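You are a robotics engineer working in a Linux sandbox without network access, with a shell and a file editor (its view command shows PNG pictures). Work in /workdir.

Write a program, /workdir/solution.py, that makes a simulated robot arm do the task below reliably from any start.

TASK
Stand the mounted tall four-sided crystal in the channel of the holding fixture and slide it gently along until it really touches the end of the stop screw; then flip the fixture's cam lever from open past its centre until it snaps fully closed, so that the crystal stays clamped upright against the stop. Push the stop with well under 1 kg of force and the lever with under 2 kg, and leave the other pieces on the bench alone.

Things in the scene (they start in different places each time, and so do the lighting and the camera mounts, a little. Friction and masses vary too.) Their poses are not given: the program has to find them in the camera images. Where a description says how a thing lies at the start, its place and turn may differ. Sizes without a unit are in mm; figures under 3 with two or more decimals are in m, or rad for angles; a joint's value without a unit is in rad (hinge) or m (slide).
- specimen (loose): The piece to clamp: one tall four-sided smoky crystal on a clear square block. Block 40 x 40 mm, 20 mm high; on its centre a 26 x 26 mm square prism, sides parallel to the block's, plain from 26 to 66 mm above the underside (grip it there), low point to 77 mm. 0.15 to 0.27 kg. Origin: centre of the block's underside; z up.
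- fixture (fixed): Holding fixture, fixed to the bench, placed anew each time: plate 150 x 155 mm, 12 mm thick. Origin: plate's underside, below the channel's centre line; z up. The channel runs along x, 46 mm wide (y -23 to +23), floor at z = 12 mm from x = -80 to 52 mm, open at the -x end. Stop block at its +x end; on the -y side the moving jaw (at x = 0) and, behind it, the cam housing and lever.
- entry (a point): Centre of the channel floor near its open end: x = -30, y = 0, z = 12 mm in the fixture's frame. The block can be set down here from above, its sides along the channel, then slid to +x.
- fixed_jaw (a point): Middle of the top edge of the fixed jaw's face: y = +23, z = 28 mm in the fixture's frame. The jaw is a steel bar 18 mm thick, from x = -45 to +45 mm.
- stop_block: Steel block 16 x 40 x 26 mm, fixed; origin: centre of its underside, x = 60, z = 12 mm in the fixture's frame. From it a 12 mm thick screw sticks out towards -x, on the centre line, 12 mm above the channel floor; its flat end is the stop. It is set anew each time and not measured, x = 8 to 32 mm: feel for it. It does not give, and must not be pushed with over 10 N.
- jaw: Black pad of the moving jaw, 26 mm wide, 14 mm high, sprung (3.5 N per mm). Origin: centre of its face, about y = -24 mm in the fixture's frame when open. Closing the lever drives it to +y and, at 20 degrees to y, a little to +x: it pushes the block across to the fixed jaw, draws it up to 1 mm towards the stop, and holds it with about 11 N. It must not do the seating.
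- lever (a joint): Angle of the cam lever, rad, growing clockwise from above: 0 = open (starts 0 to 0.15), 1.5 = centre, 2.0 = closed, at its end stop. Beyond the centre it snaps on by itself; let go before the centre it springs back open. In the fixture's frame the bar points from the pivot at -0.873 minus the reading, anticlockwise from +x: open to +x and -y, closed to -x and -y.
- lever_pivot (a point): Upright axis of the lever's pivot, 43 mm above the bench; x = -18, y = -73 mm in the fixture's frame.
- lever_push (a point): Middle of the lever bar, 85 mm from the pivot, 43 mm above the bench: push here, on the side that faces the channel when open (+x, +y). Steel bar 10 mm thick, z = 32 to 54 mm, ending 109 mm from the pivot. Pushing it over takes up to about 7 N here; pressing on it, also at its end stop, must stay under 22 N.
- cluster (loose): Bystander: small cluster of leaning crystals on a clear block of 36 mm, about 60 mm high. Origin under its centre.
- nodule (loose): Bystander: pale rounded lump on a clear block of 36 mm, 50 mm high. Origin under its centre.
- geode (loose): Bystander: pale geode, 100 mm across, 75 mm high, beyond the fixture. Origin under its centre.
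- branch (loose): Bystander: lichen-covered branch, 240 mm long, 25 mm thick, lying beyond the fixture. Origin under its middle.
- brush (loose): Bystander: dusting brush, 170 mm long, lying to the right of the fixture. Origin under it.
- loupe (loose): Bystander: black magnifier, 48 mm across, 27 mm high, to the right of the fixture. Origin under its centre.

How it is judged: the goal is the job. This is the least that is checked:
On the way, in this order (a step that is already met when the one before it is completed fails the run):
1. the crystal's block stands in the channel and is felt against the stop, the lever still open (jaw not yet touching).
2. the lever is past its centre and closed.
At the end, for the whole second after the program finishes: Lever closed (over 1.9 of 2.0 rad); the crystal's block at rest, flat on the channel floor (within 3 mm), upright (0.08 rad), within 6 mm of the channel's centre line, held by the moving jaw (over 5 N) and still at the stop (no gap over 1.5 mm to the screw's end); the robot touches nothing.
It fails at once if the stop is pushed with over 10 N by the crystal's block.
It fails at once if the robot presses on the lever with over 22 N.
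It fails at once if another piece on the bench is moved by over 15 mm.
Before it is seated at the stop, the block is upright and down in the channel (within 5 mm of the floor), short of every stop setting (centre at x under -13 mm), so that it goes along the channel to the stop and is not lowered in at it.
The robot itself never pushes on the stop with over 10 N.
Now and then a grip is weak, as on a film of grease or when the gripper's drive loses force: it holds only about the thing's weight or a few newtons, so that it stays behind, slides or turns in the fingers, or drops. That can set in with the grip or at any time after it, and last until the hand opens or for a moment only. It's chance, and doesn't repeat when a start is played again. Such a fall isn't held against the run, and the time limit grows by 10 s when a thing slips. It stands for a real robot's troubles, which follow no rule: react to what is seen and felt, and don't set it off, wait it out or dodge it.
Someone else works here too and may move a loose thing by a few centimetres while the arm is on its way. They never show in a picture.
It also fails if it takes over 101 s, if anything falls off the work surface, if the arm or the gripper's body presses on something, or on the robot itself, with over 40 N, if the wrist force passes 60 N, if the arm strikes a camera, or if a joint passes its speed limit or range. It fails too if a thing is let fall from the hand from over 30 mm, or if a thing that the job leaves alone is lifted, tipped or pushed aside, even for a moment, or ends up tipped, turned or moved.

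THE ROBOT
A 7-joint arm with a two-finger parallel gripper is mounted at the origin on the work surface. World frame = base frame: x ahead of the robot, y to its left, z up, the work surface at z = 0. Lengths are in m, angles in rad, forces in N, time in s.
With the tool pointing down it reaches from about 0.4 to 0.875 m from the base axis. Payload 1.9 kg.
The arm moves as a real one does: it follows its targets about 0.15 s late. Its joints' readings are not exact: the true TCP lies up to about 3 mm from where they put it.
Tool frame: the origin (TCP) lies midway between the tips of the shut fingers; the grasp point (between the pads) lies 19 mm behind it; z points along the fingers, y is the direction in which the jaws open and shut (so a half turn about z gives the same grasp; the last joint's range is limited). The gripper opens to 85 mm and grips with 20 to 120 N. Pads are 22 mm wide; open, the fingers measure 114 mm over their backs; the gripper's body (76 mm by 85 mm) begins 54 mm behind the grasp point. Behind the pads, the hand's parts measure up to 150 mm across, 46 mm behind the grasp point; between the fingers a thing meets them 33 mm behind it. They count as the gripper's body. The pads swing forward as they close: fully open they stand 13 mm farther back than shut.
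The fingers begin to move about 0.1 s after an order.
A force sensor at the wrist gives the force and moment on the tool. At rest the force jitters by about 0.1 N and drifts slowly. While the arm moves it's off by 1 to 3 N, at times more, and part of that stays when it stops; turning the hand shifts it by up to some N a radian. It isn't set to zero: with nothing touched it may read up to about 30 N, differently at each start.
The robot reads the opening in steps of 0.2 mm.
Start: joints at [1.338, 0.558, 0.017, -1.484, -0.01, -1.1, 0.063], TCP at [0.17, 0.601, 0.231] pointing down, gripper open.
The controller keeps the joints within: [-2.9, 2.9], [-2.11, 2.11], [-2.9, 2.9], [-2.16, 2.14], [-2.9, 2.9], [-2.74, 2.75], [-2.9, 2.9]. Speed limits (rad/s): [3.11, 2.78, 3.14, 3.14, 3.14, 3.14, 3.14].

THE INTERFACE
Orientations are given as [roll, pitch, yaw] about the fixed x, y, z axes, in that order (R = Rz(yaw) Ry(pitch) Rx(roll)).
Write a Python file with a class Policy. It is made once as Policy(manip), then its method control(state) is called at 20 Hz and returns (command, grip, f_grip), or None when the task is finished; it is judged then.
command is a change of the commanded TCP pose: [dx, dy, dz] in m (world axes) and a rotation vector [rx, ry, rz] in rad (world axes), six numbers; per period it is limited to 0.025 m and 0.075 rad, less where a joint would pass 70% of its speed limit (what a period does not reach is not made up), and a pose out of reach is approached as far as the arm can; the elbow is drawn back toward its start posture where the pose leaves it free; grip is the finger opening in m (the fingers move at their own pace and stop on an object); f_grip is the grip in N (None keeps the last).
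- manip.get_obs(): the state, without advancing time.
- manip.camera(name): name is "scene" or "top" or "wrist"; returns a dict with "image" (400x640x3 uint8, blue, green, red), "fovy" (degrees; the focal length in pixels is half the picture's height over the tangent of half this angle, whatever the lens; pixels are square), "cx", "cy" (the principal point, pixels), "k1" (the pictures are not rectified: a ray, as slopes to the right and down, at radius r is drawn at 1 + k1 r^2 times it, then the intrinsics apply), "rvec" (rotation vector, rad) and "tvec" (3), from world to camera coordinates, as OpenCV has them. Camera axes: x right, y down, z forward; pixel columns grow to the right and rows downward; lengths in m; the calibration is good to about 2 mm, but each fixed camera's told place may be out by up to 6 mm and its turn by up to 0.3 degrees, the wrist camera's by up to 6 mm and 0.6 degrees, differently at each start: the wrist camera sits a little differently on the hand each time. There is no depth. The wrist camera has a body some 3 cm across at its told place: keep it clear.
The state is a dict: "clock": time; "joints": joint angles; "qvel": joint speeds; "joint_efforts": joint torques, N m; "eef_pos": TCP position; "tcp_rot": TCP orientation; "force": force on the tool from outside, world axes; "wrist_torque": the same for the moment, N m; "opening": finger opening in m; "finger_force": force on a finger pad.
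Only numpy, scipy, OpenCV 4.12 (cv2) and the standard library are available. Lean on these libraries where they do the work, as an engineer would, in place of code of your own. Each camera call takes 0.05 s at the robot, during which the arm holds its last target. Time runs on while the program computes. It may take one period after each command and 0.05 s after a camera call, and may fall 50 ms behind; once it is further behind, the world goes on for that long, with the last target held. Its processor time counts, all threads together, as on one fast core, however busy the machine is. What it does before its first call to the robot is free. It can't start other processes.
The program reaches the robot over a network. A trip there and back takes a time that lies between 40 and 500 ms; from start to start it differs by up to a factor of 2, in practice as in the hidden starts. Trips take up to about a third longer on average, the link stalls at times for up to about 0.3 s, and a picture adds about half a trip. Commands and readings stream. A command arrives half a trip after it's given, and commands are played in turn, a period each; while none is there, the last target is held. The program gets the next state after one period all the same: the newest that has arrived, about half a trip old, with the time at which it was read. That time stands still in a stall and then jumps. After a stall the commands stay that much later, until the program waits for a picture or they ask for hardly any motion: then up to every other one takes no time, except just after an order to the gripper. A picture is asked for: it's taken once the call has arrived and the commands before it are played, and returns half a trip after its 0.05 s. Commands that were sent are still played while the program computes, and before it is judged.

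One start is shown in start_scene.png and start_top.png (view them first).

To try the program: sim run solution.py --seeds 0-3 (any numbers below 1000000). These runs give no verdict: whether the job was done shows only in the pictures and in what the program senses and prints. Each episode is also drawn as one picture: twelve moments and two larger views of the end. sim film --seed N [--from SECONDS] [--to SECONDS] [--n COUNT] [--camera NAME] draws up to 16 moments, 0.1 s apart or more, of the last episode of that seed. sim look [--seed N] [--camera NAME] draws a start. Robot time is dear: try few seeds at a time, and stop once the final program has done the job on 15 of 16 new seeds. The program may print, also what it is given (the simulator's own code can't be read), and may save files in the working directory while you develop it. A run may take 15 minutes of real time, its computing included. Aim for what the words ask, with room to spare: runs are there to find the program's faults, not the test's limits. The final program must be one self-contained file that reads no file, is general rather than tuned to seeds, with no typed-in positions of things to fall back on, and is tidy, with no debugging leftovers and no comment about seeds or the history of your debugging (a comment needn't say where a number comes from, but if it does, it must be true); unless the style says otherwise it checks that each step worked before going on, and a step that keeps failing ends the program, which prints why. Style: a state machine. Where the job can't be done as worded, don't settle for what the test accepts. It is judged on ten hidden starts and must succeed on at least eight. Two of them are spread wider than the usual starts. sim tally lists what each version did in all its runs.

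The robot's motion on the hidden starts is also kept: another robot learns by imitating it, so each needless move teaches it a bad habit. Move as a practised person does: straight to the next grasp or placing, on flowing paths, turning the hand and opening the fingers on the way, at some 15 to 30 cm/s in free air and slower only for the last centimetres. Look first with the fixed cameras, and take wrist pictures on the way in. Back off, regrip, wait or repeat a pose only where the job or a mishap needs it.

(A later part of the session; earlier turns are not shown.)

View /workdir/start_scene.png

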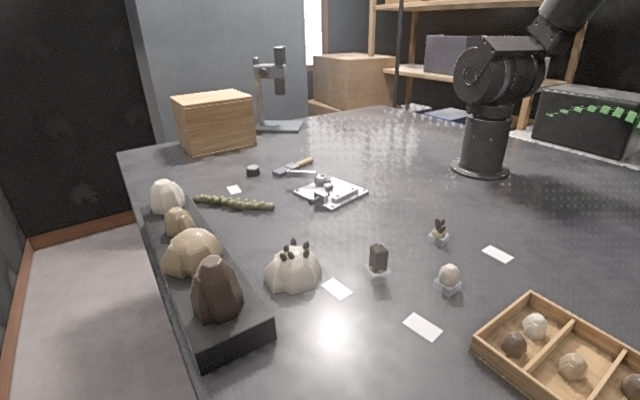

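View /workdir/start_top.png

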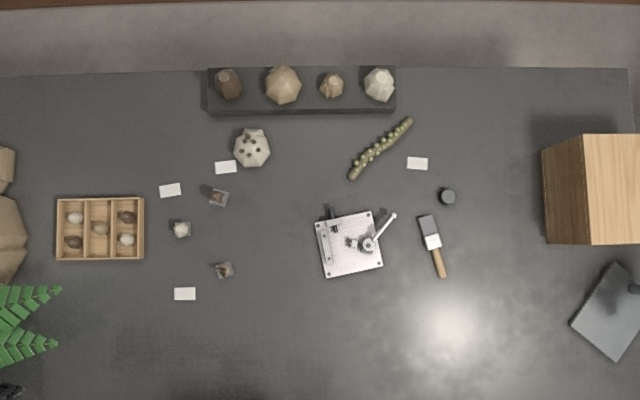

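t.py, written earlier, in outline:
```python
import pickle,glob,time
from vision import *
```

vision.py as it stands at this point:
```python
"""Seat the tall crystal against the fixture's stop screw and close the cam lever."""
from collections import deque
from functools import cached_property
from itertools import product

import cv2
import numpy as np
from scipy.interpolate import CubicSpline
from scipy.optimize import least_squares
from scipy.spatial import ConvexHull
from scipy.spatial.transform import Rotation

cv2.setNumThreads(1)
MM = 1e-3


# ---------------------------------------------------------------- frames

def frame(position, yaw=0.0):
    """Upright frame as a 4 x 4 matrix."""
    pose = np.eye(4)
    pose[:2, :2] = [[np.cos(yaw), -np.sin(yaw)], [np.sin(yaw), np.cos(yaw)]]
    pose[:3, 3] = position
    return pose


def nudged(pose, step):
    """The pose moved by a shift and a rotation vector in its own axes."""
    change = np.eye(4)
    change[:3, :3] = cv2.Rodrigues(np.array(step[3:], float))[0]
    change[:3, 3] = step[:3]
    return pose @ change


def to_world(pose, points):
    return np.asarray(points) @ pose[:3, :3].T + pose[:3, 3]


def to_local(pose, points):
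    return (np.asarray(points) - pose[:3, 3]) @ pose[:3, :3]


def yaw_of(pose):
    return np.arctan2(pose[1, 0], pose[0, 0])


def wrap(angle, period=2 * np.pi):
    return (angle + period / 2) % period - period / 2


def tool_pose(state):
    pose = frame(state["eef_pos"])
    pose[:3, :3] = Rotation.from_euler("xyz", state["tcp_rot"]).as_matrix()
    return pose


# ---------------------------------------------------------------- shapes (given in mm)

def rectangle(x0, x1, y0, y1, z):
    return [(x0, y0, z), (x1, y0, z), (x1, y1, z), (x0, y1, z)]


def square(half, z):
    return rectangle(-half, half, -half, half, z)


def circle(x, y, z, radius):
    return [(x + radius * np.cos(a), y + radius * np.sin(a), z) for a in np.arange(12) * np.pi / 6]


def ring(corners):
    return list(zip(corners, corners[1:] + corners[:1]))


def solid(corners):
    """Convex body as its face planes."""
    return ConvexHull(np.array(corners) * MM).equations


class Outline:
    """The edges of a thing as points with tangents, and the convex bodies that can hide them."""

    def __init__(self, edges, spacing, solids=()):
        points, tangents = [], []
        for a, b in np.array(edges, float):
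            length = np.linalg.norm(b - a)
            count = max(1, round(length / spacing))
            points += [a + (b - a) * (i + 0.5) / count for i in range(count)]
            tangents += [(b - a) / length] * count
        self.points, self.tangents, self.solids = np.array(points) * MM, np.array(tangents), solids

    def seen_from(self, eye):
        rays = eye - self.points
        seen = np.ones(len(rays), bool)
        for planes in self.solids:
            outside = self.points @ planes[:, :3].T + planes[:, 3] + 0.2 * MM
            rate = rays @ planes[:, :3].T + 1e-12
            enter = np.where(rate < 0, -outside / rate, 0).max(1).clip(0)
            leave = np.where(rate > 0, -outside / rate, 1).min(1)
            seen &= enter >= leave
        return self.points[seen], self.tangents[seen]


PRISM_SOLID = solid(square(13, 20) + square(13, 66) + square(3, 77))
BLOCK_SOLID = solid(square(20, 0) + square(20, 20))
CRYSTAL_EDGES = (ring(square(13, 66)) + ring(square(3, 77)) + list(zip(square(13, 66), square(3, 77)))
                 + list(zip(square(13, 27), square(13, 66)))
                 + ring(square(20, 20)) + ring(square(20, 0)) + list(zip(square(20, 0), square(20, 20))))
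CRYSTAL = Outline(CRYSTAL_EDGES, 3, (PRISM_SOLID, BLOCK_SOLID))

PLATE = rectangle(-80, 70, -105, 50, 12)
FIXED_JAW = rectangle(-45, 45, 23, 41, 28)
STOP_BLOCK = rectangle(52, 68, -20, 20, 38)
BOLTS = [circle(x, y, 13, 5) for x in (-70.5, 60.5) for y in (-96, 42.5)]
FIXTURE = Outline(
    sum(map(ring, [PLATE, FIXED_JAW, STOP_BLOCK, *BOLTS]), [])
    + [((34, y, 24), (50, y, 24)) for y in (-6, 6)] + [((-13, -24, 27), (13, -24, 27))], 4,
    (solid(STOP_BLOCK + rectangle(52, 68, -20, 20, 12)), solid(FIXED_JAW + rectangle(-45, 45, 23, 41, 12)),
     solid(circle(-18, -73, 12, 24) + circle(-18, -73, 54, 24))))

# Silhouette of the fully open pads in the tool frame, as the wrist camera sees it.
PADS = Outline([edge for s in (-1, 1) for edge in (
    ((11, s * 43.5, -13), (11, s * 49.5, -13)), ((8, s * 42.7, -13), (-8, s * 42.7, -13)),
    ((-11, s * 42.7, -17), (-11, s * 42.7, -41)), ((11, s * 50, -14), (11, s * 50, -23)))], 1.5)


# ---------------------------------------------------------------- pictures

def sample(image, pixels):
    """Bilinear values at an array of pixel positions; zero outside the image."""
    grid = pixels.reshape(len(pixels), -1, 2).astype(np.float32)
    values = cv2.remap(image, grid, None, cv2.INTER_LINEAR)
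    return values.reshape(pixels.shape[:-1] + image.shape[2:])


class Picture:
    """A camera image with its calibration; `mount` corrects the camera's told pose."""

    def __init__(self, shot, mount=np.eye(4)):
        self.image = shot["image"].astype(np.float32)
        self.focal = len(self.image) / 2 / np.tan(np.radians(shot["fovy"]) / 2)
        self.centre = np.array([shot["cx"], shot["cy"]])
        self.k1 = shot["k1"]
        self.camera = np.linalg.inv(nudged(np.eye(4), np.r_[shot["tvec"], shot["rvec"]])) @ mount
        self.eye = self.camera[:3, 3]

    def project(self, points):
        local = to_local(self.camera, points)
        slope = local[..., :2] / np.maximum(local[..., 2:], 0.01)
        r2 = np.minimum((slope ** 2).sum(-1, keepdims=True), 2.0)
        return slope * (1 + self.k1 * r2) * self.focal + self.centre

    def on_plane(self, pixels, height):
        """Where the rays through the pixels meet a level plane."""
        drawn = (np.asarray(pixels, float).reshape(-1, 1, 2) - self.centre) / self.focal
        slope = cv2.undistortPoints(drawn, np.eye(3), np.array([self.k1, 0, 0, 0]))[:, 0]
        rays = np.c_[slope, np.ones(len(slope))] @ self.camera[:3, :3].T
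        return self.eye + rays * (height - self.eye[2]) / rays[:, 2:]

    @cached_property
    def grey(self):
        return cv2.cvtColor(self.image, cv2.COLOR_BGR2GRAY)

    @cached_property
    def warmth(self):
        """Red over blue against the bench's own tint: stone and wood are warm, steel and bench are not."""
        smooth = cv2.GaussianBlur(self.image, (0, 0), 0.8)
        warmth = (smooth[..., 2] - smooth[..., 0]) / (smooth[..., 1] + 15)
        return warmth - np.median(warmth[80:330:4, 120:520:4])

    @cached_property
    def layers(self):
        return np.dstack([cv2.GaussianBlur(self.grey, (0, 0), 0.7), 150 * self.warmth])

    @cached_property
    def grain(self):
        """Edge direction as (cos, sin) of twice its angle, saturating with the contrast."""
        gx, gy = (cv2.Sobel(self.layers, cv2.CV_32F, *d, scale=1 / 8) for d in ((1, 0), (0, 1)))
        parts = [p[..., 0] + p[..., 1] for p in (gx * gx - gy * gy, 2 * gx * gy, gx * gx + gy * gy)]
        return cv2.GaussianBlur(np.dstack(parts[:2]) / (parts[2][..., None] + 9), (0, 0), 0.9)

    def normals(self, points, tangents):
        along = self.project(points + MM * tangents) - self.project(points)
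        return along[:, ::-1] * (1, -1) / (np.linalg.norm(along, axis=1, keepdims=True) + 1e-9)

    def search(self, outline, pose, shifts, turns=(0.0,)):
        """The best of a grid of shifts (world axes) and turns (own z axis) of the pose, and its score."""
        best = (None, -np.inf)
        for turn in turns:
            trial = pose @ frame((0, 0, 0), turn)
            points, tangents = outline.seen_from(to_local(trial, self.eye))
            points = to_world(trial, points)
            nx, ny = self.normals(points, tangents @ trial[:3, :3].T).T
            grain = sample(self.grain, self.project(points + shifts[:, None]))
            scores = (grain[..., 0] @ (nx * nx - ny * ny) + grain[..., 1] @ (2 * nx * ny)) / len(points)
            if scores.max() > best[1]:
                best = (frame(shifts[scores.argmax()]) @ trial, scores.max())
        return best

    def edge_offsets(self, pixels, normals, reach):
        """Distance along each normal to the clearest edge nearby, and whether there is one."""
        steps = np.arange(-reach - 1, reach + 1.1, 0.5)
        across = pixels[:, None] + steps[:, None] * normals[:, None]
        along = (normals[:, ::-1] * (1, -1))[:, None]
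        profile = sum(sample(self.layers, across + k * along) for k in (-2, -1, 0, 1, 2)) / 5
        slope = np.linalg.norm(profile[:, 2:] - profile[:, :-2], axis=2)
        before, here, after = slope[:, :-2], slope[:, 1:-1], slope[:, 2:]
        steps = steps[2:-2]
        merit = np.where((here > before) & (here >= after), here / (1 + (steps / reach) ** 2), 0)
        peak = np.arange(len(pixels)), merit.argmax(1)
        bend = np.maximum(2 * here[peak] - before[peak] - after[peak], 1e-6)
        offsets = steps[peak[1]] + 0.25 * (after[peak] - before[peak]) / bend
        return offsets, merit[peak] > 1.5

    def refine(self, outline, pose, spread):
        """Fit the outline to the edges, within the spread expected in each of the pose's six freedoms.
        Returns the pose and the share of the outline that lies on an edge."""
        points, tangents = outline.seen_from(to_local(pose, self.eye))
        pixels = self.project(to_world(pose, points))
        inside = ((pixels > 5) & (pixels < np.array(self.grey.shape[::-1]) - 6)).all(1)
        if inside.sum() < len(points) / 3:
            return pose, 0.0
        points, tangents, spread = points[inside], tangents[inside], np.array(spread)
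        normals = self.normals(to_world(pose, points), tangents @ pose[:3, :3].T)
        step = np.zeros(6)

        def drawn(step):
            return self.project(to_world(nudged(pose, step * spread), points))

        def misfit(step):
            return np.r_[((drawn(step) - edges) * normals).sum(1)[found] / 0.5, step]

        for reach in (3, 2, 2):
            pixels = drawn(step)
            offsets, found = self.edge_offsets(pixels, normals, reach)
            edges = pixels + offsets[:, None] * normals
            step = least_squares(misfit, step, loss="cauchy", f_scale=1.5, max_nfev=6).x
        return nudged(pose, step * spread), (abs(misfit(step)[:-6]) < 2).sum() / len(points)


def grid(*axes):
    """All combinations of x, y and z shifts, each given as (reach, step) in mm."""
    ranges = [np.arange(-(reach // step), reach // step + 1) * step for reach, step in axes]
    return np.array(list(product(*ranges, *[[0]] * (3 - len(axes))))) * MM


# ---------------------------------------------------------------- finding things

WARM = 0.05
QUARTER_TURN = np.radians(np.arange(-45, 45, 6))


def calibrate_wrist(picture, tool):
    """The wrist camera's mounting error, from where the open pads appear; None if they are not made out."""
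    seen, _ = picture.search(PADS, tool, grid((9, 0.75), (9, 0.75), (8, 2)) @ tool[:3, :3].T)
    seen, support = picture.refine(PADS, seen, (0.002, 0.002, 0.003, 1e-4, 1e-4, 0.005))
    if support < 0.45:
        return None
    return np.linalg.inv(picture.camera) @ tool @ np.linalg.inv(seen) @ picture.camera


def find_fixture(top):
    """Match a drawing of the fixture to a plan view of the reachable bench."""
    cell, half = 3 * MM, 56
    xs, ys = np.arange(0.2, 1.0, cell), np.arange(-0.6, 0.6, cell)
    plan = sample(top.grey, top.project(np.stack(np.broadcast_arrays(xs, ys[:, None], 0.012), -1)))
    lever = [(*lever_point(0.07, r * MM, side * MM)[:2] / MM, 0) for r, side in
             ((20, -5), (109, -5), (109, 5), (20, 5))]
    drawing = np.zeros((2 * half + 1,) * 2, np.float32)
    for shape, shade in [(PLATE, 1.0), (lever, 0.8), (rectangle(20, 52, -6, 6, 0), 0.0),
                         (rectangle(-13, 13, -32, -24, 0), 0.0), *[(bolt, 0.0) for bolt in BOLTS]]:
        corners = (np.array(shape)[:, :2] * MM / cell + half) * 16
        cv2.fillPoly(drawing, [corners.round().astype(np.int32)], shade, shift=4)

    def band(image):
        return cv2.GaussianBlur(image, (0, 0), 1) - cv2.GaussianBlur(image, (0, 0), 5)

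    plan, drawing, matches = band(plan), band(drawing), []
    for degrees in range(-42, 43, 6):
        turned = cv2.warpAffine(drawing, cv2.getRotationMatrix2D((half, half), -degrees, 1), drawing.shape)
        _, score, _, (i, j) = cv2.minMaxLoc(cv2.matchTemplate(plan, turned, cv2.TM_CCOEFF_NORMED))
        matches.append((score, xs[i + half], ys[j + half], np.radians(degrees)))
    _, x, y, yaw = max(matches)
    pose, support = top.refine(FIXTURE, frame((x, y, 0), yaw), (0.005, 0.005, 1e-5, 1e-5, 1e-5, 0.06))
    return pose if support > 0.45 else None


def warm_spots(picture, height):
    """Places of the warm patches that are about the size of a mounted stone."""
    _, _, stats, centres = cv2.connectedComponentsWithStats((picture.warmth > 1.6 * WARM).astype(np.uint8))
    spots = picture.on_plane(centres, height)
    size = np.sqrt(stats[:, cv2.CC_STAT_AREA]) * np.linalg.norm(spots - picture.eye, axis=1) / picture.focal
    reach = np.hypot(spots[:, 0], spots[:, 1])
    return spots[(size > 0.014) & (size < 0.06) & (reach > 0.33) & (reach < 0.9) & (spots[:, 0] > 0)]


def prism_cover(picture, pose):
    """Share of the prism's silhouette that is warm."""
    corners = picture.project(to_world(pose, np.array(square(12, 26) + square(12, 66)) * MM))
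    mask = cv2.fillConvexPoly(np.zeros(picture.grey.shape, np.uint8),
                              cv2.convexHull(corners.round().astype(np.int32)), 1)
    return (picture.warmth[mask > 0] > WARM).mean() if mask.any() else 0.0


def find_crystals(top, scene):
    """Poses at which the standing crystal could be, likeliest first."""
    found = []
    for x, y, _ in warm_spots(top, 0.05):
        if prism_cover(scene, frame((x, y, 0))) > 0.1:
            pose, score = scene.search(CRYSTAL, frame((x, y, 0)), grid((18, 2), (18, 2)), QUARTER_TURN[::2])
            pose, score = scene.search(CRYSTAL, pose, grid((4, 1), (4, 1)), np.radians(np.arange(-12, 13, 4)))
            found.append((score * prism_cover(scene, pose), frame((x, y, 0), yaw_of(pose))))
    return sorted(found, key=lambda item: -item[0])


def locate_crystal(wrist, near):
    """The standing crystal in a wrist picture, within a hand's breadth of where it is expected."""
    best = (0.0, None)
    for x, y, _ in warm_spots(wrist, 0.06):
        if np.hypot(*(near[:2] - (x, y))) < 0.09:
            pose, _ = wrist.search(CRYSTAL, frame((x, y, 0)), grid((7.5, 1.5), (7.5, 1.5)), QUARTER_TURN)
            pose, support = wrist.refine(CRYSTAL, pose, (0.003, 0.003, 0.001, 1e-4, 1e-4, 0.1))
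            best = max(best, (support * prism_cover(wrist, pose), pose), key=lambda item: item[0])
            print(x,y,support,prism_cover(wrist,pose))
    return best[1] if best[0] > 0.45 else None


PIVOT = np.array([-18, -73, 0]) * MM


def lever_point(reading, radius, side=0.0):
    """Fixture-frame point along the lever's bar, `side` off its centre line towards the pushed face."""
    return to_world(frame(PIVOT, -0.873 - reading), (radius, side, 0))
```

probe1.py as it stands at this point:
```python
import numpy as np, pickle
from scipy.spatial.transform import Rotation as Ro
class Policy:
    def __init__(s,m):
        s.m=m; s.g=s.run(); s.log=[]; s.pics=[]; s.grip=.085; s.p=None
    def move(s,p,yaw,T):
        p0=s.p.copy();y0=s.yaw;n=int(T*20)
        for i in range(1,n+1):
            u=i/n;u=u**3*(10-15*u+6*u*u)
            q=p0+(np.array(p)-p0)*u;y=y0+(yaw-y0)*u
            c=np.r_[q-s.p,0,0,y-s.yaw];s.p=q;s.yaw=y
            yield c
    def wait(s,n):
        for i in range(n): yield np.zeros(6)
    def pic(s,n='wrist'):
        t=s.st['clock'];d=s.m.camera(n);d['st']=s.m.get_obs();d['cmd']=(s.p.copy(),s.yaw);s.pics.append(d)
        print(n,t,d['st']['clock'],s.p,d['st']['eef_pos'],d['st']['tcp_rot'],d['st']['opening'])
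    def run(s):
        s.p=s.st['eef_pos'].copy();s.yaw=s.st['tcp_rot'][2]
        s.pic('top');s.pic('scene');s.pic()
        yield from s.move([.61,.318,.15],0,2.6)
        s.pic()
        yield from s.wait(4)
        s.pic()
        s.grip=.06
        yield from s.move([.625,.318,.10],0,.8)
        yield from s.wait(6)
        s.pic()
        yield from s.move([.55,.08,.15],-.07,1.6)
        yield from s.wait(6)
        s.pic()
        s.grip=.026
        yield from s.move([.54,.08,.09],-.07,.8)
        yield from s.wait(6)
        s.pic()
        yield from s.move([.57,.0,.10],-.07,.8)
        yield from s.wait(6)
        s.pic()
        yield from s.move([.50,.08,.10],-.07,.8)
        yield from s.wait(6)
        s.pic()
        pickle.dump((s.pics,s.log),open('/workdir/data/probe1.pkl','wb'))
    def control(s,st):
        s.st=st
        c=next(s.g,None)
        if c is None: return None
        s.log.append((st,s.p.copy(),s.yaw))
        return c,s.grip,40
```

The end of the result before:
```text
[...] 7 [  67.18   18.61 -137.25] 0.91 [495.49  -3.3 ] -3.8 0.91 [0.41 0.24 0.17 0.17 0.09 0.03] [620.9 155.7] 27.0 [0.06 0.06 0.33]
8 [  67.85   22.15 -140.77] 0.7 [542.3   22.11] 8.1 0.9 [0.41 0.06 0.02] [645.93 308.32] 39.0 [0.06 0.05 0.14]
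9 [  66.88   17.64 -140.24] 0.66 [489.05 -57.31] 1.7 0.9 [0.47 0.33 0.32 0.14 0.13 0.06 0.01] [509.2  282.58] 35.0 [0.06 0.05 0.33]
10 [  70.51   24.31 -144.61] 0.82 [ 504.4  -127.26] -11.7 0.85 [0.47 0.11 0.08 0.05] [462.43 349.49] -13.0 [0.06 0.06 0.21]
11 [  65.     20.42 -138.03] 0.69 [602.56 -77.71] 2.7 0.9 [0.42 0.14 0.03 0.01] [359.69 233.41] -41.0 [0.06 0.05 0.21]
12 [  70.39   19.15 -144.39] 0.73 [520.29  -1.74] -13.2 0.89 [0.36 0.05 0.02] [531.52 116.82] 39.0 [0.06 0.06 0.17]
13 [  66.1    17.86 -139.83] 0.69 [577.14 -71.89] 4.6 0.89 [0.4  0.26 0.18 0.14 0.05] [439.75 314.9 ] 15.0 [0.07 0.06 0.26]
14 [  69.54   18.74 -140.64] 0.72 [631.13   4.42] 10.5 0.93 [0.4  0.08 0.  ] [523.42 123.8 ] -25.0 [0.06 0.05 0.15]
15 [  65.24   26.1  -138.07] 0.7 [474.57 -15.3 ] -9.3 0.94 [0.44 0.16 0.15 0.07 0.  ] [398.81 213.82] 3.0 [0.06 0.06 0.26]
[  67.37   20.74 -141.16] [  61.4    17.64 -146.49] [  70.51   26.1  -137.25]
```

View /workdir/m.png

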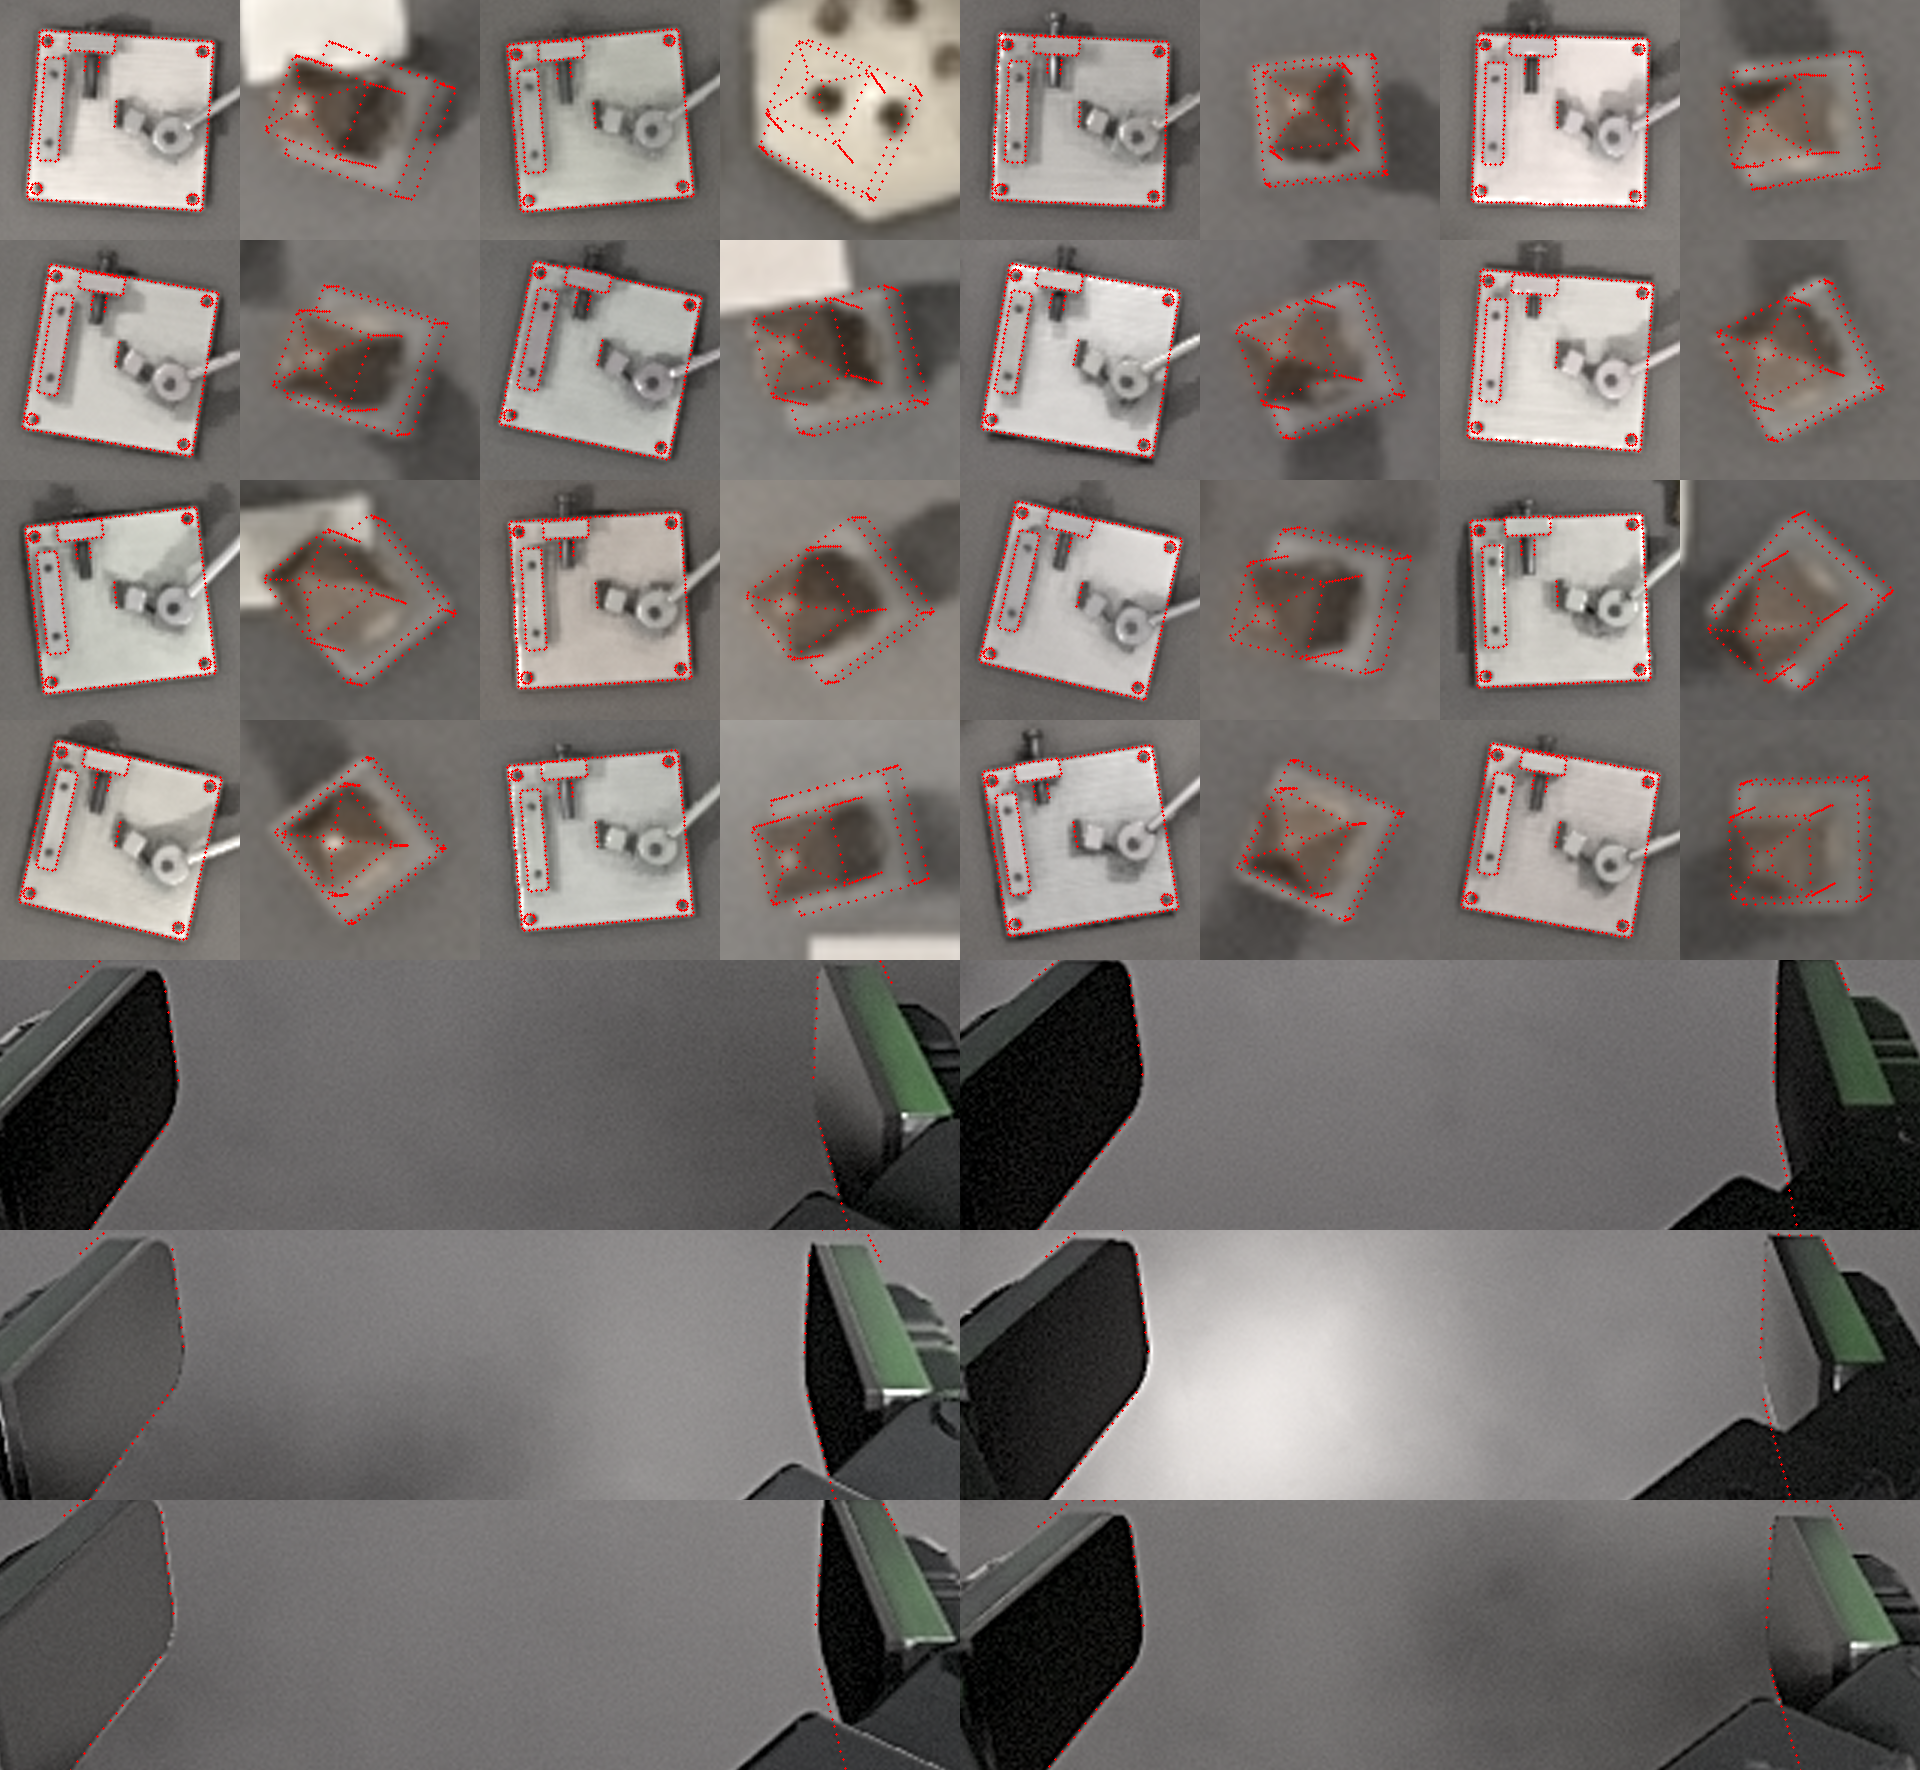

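```bash
cd /workdir; cat > t2.py <<'E'
from t import *
import vision
def edges(q):
    w,g,t,z,sl,x0=q
    return [e for s in (-1,1) for e in (((x0+w,s*(g+1.5),z),(x0+w,s*(t-1),z)),((x0+7,s*g,z),(x0-7,s*g,z)),((x0-w,s*(g+sl*4),z-4),(x0-w,s*(g+sl*(28 if s<0 else 22)),z-(28 if s<0 else 22))),((x0+w,s*(t+sl),z-1),(x0+w,s*(t+sl*10),z-10)))]
def pts(q):
    E=np.array(edges(q));u=(np.arange(8)+.5)/8
    return ((E[:,:1]+(E[:,1:]-E[:,:1])*u[:,None])/1e3).reshape(-1,3),np.repeat((E[:,1]-E[:,0])/np.linalg.norm(E[:,1]-E[:,0],axis=1)[:,None],8,0)
W=[Picture(d['wrist']) for d in D];T=[tool_pose(d['st']) for d in D]
for t in T:t[2,3]+=.0009
S=[w.search(PADS,t,grid((9,.75),(9,.75),(8,2))@t[:3,:3].T)[0] for w,t in zip(W,T)]
X=np.array([np.r_[to_local(t,s[:3,3])*1e3,0,0,0] for s,t in zip(S,T)]);q=np.array([10,42.7,49.5,-13,0,0.])
sc=np.r_[1e-3,1e-3,1e-3,[np.radians(1)]*3]
for reach in(5,4,3,2,2):
    P,Tn=pts(q);M=[]
    for w,t,x in zip(W,T,X):
        po=nudged(t,x*sc);px=w.project(to_world(po,P));n=w.normals(to_world(po,P),Tn@po[:3,:3].T);o,f=w.edge_offsets(px,n,reach);M.append((px+o[:,None]*n,n,f))
    def res(v,raw=False):
        q=v[:6];X=v[6:].reshape(-1,6);P,_=pts(q)
        r=[((w.project(to_world(nudged(t,x*sc),P))-e)*n).sum(1)*f/.4 for w,t,x,(e,n,f) in zip(W,T,X,M)]
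        if raw:return np.array(r)*.4
        return np.r_[np.ravel(r),(X/[3,3,3,.3,.3,.3]).ravel(),(q[1]-42.7)*100,q[5]*100]
    v=least_squares(res,np.r_[q,X.ravel()],loss='soft_l1',max_nfev=15).x;q=v[:6];X=v[6:].reshape(-1,6)
    print(q,X.mean(0),X.std(0))
print(X);r=res(v,True);print(np.median(r,0).reshape(8,8));print(np.median(abs(r),0).reshape(8,8))
E
python3 t2.py
```

```text
[ 10.15  42.7   50.22 -13.15   0.01  -0.  ] [-1.33  0.74 -3.2  -0.    0.12  0.05] [2.42 2.47 2.65 0.21 0.16 0.22]
[ 10.17  42.7   50.23 -16.62   0.01  -0.  ] [-1.31  0.73  0.28  0.04  0.18  0.08] [2.4  2.47 2.67 0.24 0.21 0.22]
[ 10.17  42.7   50.23 -16.61   0.01  -0.  ] [-1.32  0.73  0.28  0.05  0.19  0.09] [2.4  2.47 2.66 0.25 0.22 0.22]
[ 10.17  42.7   50.24 -16.6    0.01  -0.  ] [-1.32  0.73  0.28  0.05  0.19  0.08] [2.4  2.47 2.67 0.24 0.23 0.22]
[ 10.17  42.7   50.24 -16.6    0.01  -0.  ] [-1.31  0.73  0.28  0.05  0.2   0.09] [2.4  2.47 2.67 0.25 0.25 0.22]
[[-3.65  2.75 -0.96  0.36  0.29 -0.09]
 [-2.82 -3.18 -0.02  0.01  0.31 -0.19]
 [-4.98  1.91  2.05 -0.33 -0.06  0.41]
 [ 0.53  0.84  5.84  0.44  0.02 -0.11]
 [ 0.02  1.   -2.07  0.34  0.    0.14]
 [ 3.87  2.23  4.1   0.3   0.19  0.43]
 [-0.66 -0.8  -0.27 -0.09  0.29 -0.28]
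 [-0.84  2.69 -3.46  0.37 -0.02 -0.01]
 [-1.78 -1.1  -0.17 -0.22  0.14  0.42]
 [-0.12  3.43 -0.49 -0.14  0.96  0.07]
 [-3.79 -2.91  3.72  0.05  0.56 -0.15]
 [ 1.61  0.48 -2.91  0.05  0.06  0.16]
 [-5.27  2.64  3.24 -0.35 -0.03  0.18]
 [-0.72  4.   -1.04 -0.02  0.28  0.28]
 [-2.98  2.23 -0.27  0.14  0.09  0.08]
 [ 0.55 -4.53 -2.87 -0.12  0.08  0.02]]
[[-0.72 -0.54 -0.4  -0.25 -0.25 -0.28 -0.28 -0.26]
 [-0.26 -0.35 -0.23 -0.33 -0.24 -0.3  -0.31 -0.08]
 [ 0.09  0.04  0.03 -0.04 -0.06 -0.13 -0.22 -0.29]
 [ 1.12  1.34  1.37  1.34  1.33  1.33  1.34  1.35]
 [-0.05 -0.03 -0.02 -0.02 -0.04 -0.03 -0.03 -0.02]
 [-0.03 -0.06 -0.15 -0.18 -0.07 -0.05 -0.05 -0.24]
 [-0.33 -0.31 -0.3  -0.24 -0.18 -0.15 -0.    0.  ]
 [ 0.37  0.34  0.42  0.43  0.45  0.48  0.49  0.47]]
[[0.72 0.54 0.4  0.29 0.25 0.28 0.28 0.26]
 [0.26 0.35 0.23 0.33 0.24 0.3  0.31 0.08]
 [0.13 0.13 0.09 0.07 0.08 0.13 0.22 0.29]
 [1.12 1.34 1.37 1.34 1.33 1.33 1.34 1.35]
 [0.06 0.04 0.04 0.03 0.04 0.04 0.06 0.05]
 [0.05 0.08 0.28 0.27 0.13 0.08 0.05 0.24]
 [0.33 0.31 0.3  0.24 0.21 0.16 0.11 0.36]
 [0.37 0.34 0.42 0.43 0.45 0.48 0.49 0.47]]
```

```bash
cd /workdir; python3 - <<'E'
s=open('vision.py').read()
a=s.index('PADS = Outline');b=s.index('# ---------------------------------------------------------------- pictures')
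s=s[:a]+'''PADS = Outline([edge for s in (-1, 1) for edge in (
    ((10.2, s * 44, -16.5), (10.2, s * 49.5, -16.5)), ((7, s * 42.7, -16.5), (-7, s * 42.7, -16.5)),
    ((-10.2, s * 42.9, -20), (-10.2, s * 42.9, -40)))] + [((10.2, 50.1, -17), (10.2, 50.1, -27))], 1.2)


'''+s[b:]
a=s.index('def warm_spots');b=s.index('PIVOT =')
s=s[:a]+'''def warm_spots(picture, near, radius):
    """Places of the warm patches of about the prism's size within a radius of a point."""
    size = 0.009 * picture.focal / (picture.eye[2] - 0.055) / 2
    warmth = cv2.pyrDown(np.clip(picture.warmth, 0, 0.25) * (picture.grey > 20))
    blobs = cv2.GaussianBlur(warmth, (0, 0), size) - cv2.GaussianBlur(warmth, (0, 0), 2 * size)
    rows, columns = np.nonzero((blobs == cv2.dilate(blobs, np.ones((5, 5)))) & (blobs > 0.012))
    if not len(rows):
        return []
    spots = picture.on_plane(2 * np.c_[columns, rows], 0.055) * (1, 1, 0)
    return spots[np.hypot(*(spots[:, :2] - near[:2]).T) < radius]


def silhouette(picture, pose, corners):
    pixels = picture.project(to_world(pose, np.array(corners) * MM))
    hull = cv2.convexHull(pixels.round().astype(np.int32))
    return cv2.fillConvexPoly(np.zeros(picture.grey.shape, np.uint8), hull, 1) > 0


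def prism_cover(picture, pose):
    """Warm share of the prism's silhouette, less that of the space around it."""
    inside = silhouette(picture, pose, square(12, 26) + square(12, 66))
    around = silhouette(picture, pose, square(26, 20) + square(26, 80))
    around &= ~silhouette(picture, pose, square(18, 15) + square(18, 76))
    if not inside.any() or not around.any():
        return 0.0
    return max((picture.warmth[inside] > WARM).mean() - (picture.warmth[around] > WARM).mean(), 0.0)


def find_crystals(top, scene):
    """Poses at which the standing crystal could be, likeliest first."""
    found = []
    for spot in warm_spots(top, np.zeros(2), 0.88):
        cover = prism_cover(top, frame(spot))
        if cover > 0.35 and prism_cover(scene, frame(spot)) > 0.05:
            pose, _ = scene.search(CRYSTAL, frame(spot), grid((18, 2), (18, 2)), QUARTER_TURN[::2])
            pose, score = scene.search(CRYSTAL, pose, grid((4, 1), (4, 1)), np.radians(np.arange(-12, 13, 4)))
            found.append((score * cover * prism_cover(scene, pose), frame(spot, yaw_of(pose))))
    return sorted(found, key=lambda item: -item[0])


def locate_crystal(wrist, near, floor=0.0):
    """The standing crystal in a wrist picture, within a hand's breadth of where it is expected."""
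    best = (0.0, None)
    for spot in warm_spots(wrist, near, 0.09):
        pose = frame(spot + (0, 0, floor))
        if prism_cover(wrist, pose) > 0.3:
            pose, _ = wrist.search(CRYSTAL, pose, grid((9, 1.5), (9, 1.5)), QUARTER_TURN)
            pose, support = wrist.refine(CRYSTAL, pose, (0.003, 0.003, 0.001, 1e-4, 1e-4, 0.1))
            best = max(best, (support * prism_cover(wrist, pose), pose), key=lambda item: item[0])
            print(spot,pose[:3,3],support,prism_cover(wrist,pose))
    return best[1] if best[0] > 0.4 else None


'''+s[b:]
open('vision.py','w').write(s)
E
python3 t.py; cat > t3.py <<'E'
from t import *
p,l=pickle.load(open('data/probe1.pkl','rb'))
m=calibrate_wrist(Picture(p[2]),tool_pose(p[2]['st']))
np.set_printoptions(precision=4)
A=[];B=[]
for k in(3,4,5):
    w=Picture(p[k],m);t=time.process_time();c=locate_crystal(w,np.array([.63,.32]));print(np.degrees(yaw_of(c)),time.process_time()-t);A.append(draw(w,CRYSTAL,c,(100,100),6))
f0=find_fixture(Picture(p[0]))
for k in(6,7,8,9):
    w=Picture(p[k],m);t=time.process_time();f,s=w.search(FIXTURE,f0,grid((16,1.3),(16,1.3)),[-.012,0,.012]);f,su=w.refine(FIXTURE,f,(.003,.003,.004,.005,.005,.02));print(f[:3,3],np.degrees(Rotation.from_matrix(f[:3,:3]).as_euler('xyz')),s,su,time.process_time()-t);B.append(draw(w,FIXTURE,f,(300,300),3))
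cv2.imwrite('m.png',np.vstack([np.hstack(A),np.hstack(B[1:3])]))
E
python3 t3.py
```

View /workdir/m.png

```text
0 [  69.87   19.76 -143.37] 0.95 [574.72  76.67] -4.3 0.88 [0.36 0.1  0.05 0.04 0.03 0.01 0.01 0.01 0.01 0.01 0.   0.   0.   0.  ] [634.15 321.6 ] -17.0 [0.09 0.05 0.7 ]
1 [  69.14   25.59 -144.48] 0.97 [472.2   52.74] 4.1 0.91 [0.42 0.08 0.06 0.05 0.03 0.03 0.02 0.02 0.01 0.   0.  ] [619.59 359.44] 19.0 [0.07 0.05 0.55]
2 [  71.49   19.55 -146.71] 0.97 [ 538.67 -135.99] -1.8 0.87 [0.4  0.09 0.08 0.05 0.04 0.02 0.01 0.  ] [621.17  82.8 ] 7.0 [0.06 0.05 0.41]
3 [  65.46   21.64 -150.05] 0.93 [461.56 -58.13] -1.1 0.86 [0.32 0.07 0.04 0.04 0.03 0.01 0.01 0.01 0.   0.  ] [508.86 240.62] 11.0 [0.06 0.05 0.51]
4 [  66.19   21.15 -142.28] 0.96 [522.05  -8.45] -8.1 0.91 [0.42 0.08 0.04 0.03 0.03 0.01 0.01 0.01 0.   0.  ] [530.57 279.67] -17.0 [0.06 0.06 0.5 ]
5 [  62.49   19.68 -148.41] 0.88 [605.66 -97.1 ] -12.9 0.88 [0.51 0.1  0.06 0.03 0.02 0.01 0.01 0.   0.   0.  ] [624.35 306.43] 11.0 [0.06 0.06 0.49]
6 [  67.01   23.29 -144.31] 0.97 [586.86 100.95] -7.6 0.85 [0.4  0.1  0.04 0.03 0.   0.   0.  ] [566.63 210.1 ] 23.0 [0.06 0.05 0.33]
7 [  66.87   19.65 -140.79] 0.95 [495.49  -3.3 ] -3.8 0.91 [0.39 0.07 0.07 0.04 0.02 0.02 0.   0.   0.   0.  ] [620.23 155.26] 27.0 [0.05 0.05 0.53]
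8 [  68.35   22.65 -144.41] 0.96 [542.3   22.11] 8.1 0.9 [0.38 0.06 0.04 0.01 0.01 0.   0.  ] [649.52 308.69] 39.0 [0.05 0.05 0.38]
9 [  66.9    18.63 -143.97] 0.93 [489.05 -57.31] 1.7 0.9 [0.43 0.1  0.07 0.06 0.03 0.01 0.01 0.   0.   0.   0.  ] [509.7  279.37] 35.0 [0.06 0.06 0.61]
10 [  70.15   25.4  -148.23] 0.97 [ 504.4  -127.26] -11.7 0.85 [0.43 0.09 0.06 0.04 0.04 0.03 0.01 0.01 0.01 0.  ] [459.74 349.92] -13.0 [0.07 0.06 0.52]
11 [  64.71   21.51 -141.56] 0.97 [602.56 -77.71] 2.7 0.9 [0.39 0.12 0.04 0.02 0.01 0.   0.  ] [360.16 235.26] -41.0 [0.06 0.05 0.37]
12 [  71.72   19.04 -147.94] 0.99 [520.29  -1.74] -13.2 0.89 [0.32 0.12 0.02 0.02 0.01 0.01 0.   0.   0.   0.  ] [532.83 113.53] 39.0 [0.06 0.05 0.54]
13 [  67.21   17.87 -143.43] 0.97 [577.14 -71.89] 4.6 0.89 [0.34 0.1  0.06 0.04 0.04 0.03 0.02 0.01 0.01 0.   0.   0.  ] [442.49 316.36] 15.0 [0.06 0.06 0.64]
14 [  69.25   19.86 -144.2 ] 1.0 [631.13   4.42] 10.5 0.93 [0.4  0.07 0.07 0.04 0.01 0.   0.   0.  ] [524.64 123.91] -25.0 [0.06 0.05 0.4 ]
15 [  65.77   26.58 -141.64] 0.95 [474.57 -15.3 ] -9.3 0.94 [0.42 0.1  0.06 0.03 0.03 0.03 0.   0.   0.  ] [399.27 212.21] 3.0 [0.07 0.06 0.46]
[  67.66   21.37 -144.74] [  62.49   17.87 -150.05] [  71.72   26.58 -140.79]
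[0.6331 0.4063 0.    ] [0.6339 0.4122 0.0038] 0.5210526315789473 0.46205962134693757
[0.6256 0.3251 0.    ] [ 0.6256  0.3253 -0.004 ] 0.9345238095238095 0.9176682692307693
-19.00712119219878 0.12279385399999998
[0.6338 0.4063 0.    ] [0.6341 0.4142 0.0017] 0.4574468085106383 0.4588856729941452
[0.6248 0.3256 0.    ] [ 0.6257  0.3253 -0.0031] 0.9404761904761905 0.9087454384911744
-19.143079719221483 0.11351887699999996
[0.6366 0.4024 0.    ] [0.6371 0.4071 0.0068] 0.3776595744680851 0.388478302615464
[0.6244 0.3248 0.    ] [ 0.6253  0.3249 -0.0022] 0.8554216867469879 0.8963552839133425
-19.639538691950946 0.12815391799999998
[ 0.5701  0.0782 -0.0015] [-0.1108  0.3448 -4.0648] 0.7406271278220431 0.8888888888888888 0.07961044100000003
[ 0.5703  0.0777 -0.001 ] [-0.2745  0.2922 -4.1217] 0.6679625480356666 0.7802197802197802 0.08095224300000003
[0.5707 0.0787 0.0005] [-0.2903 -0.2387 -4.1583] 0.5405629288194106 0.7095588235294118 0.07356069700000001
[ 0.5706  0.0777 -0.0009] [-0.1609 -0.197  -4.0049] 0.5800171574382595 0.7932692307692307 0.07375414700000005
```

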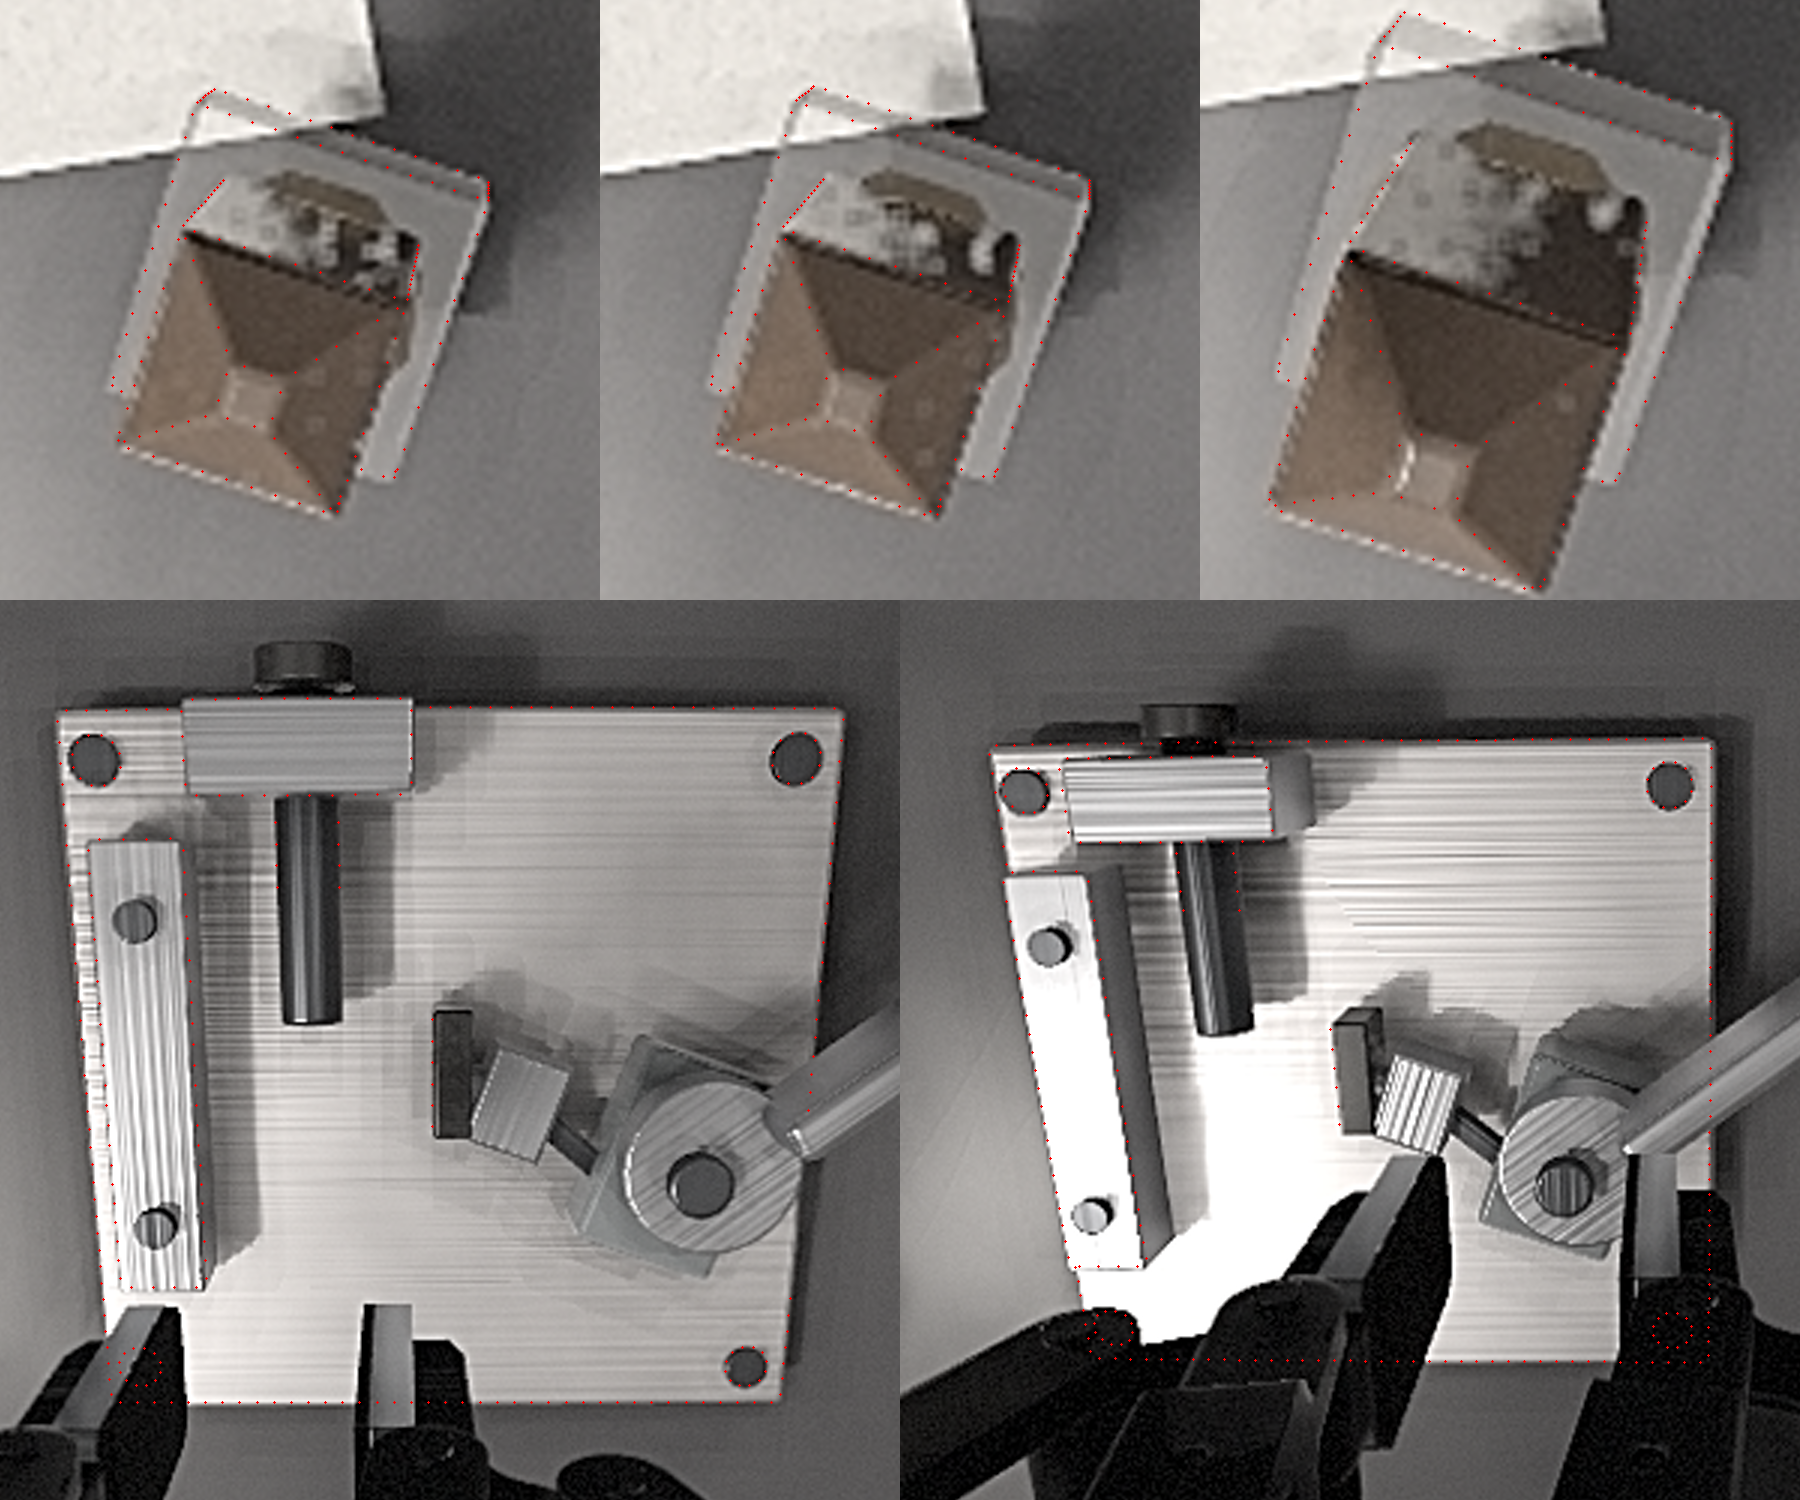

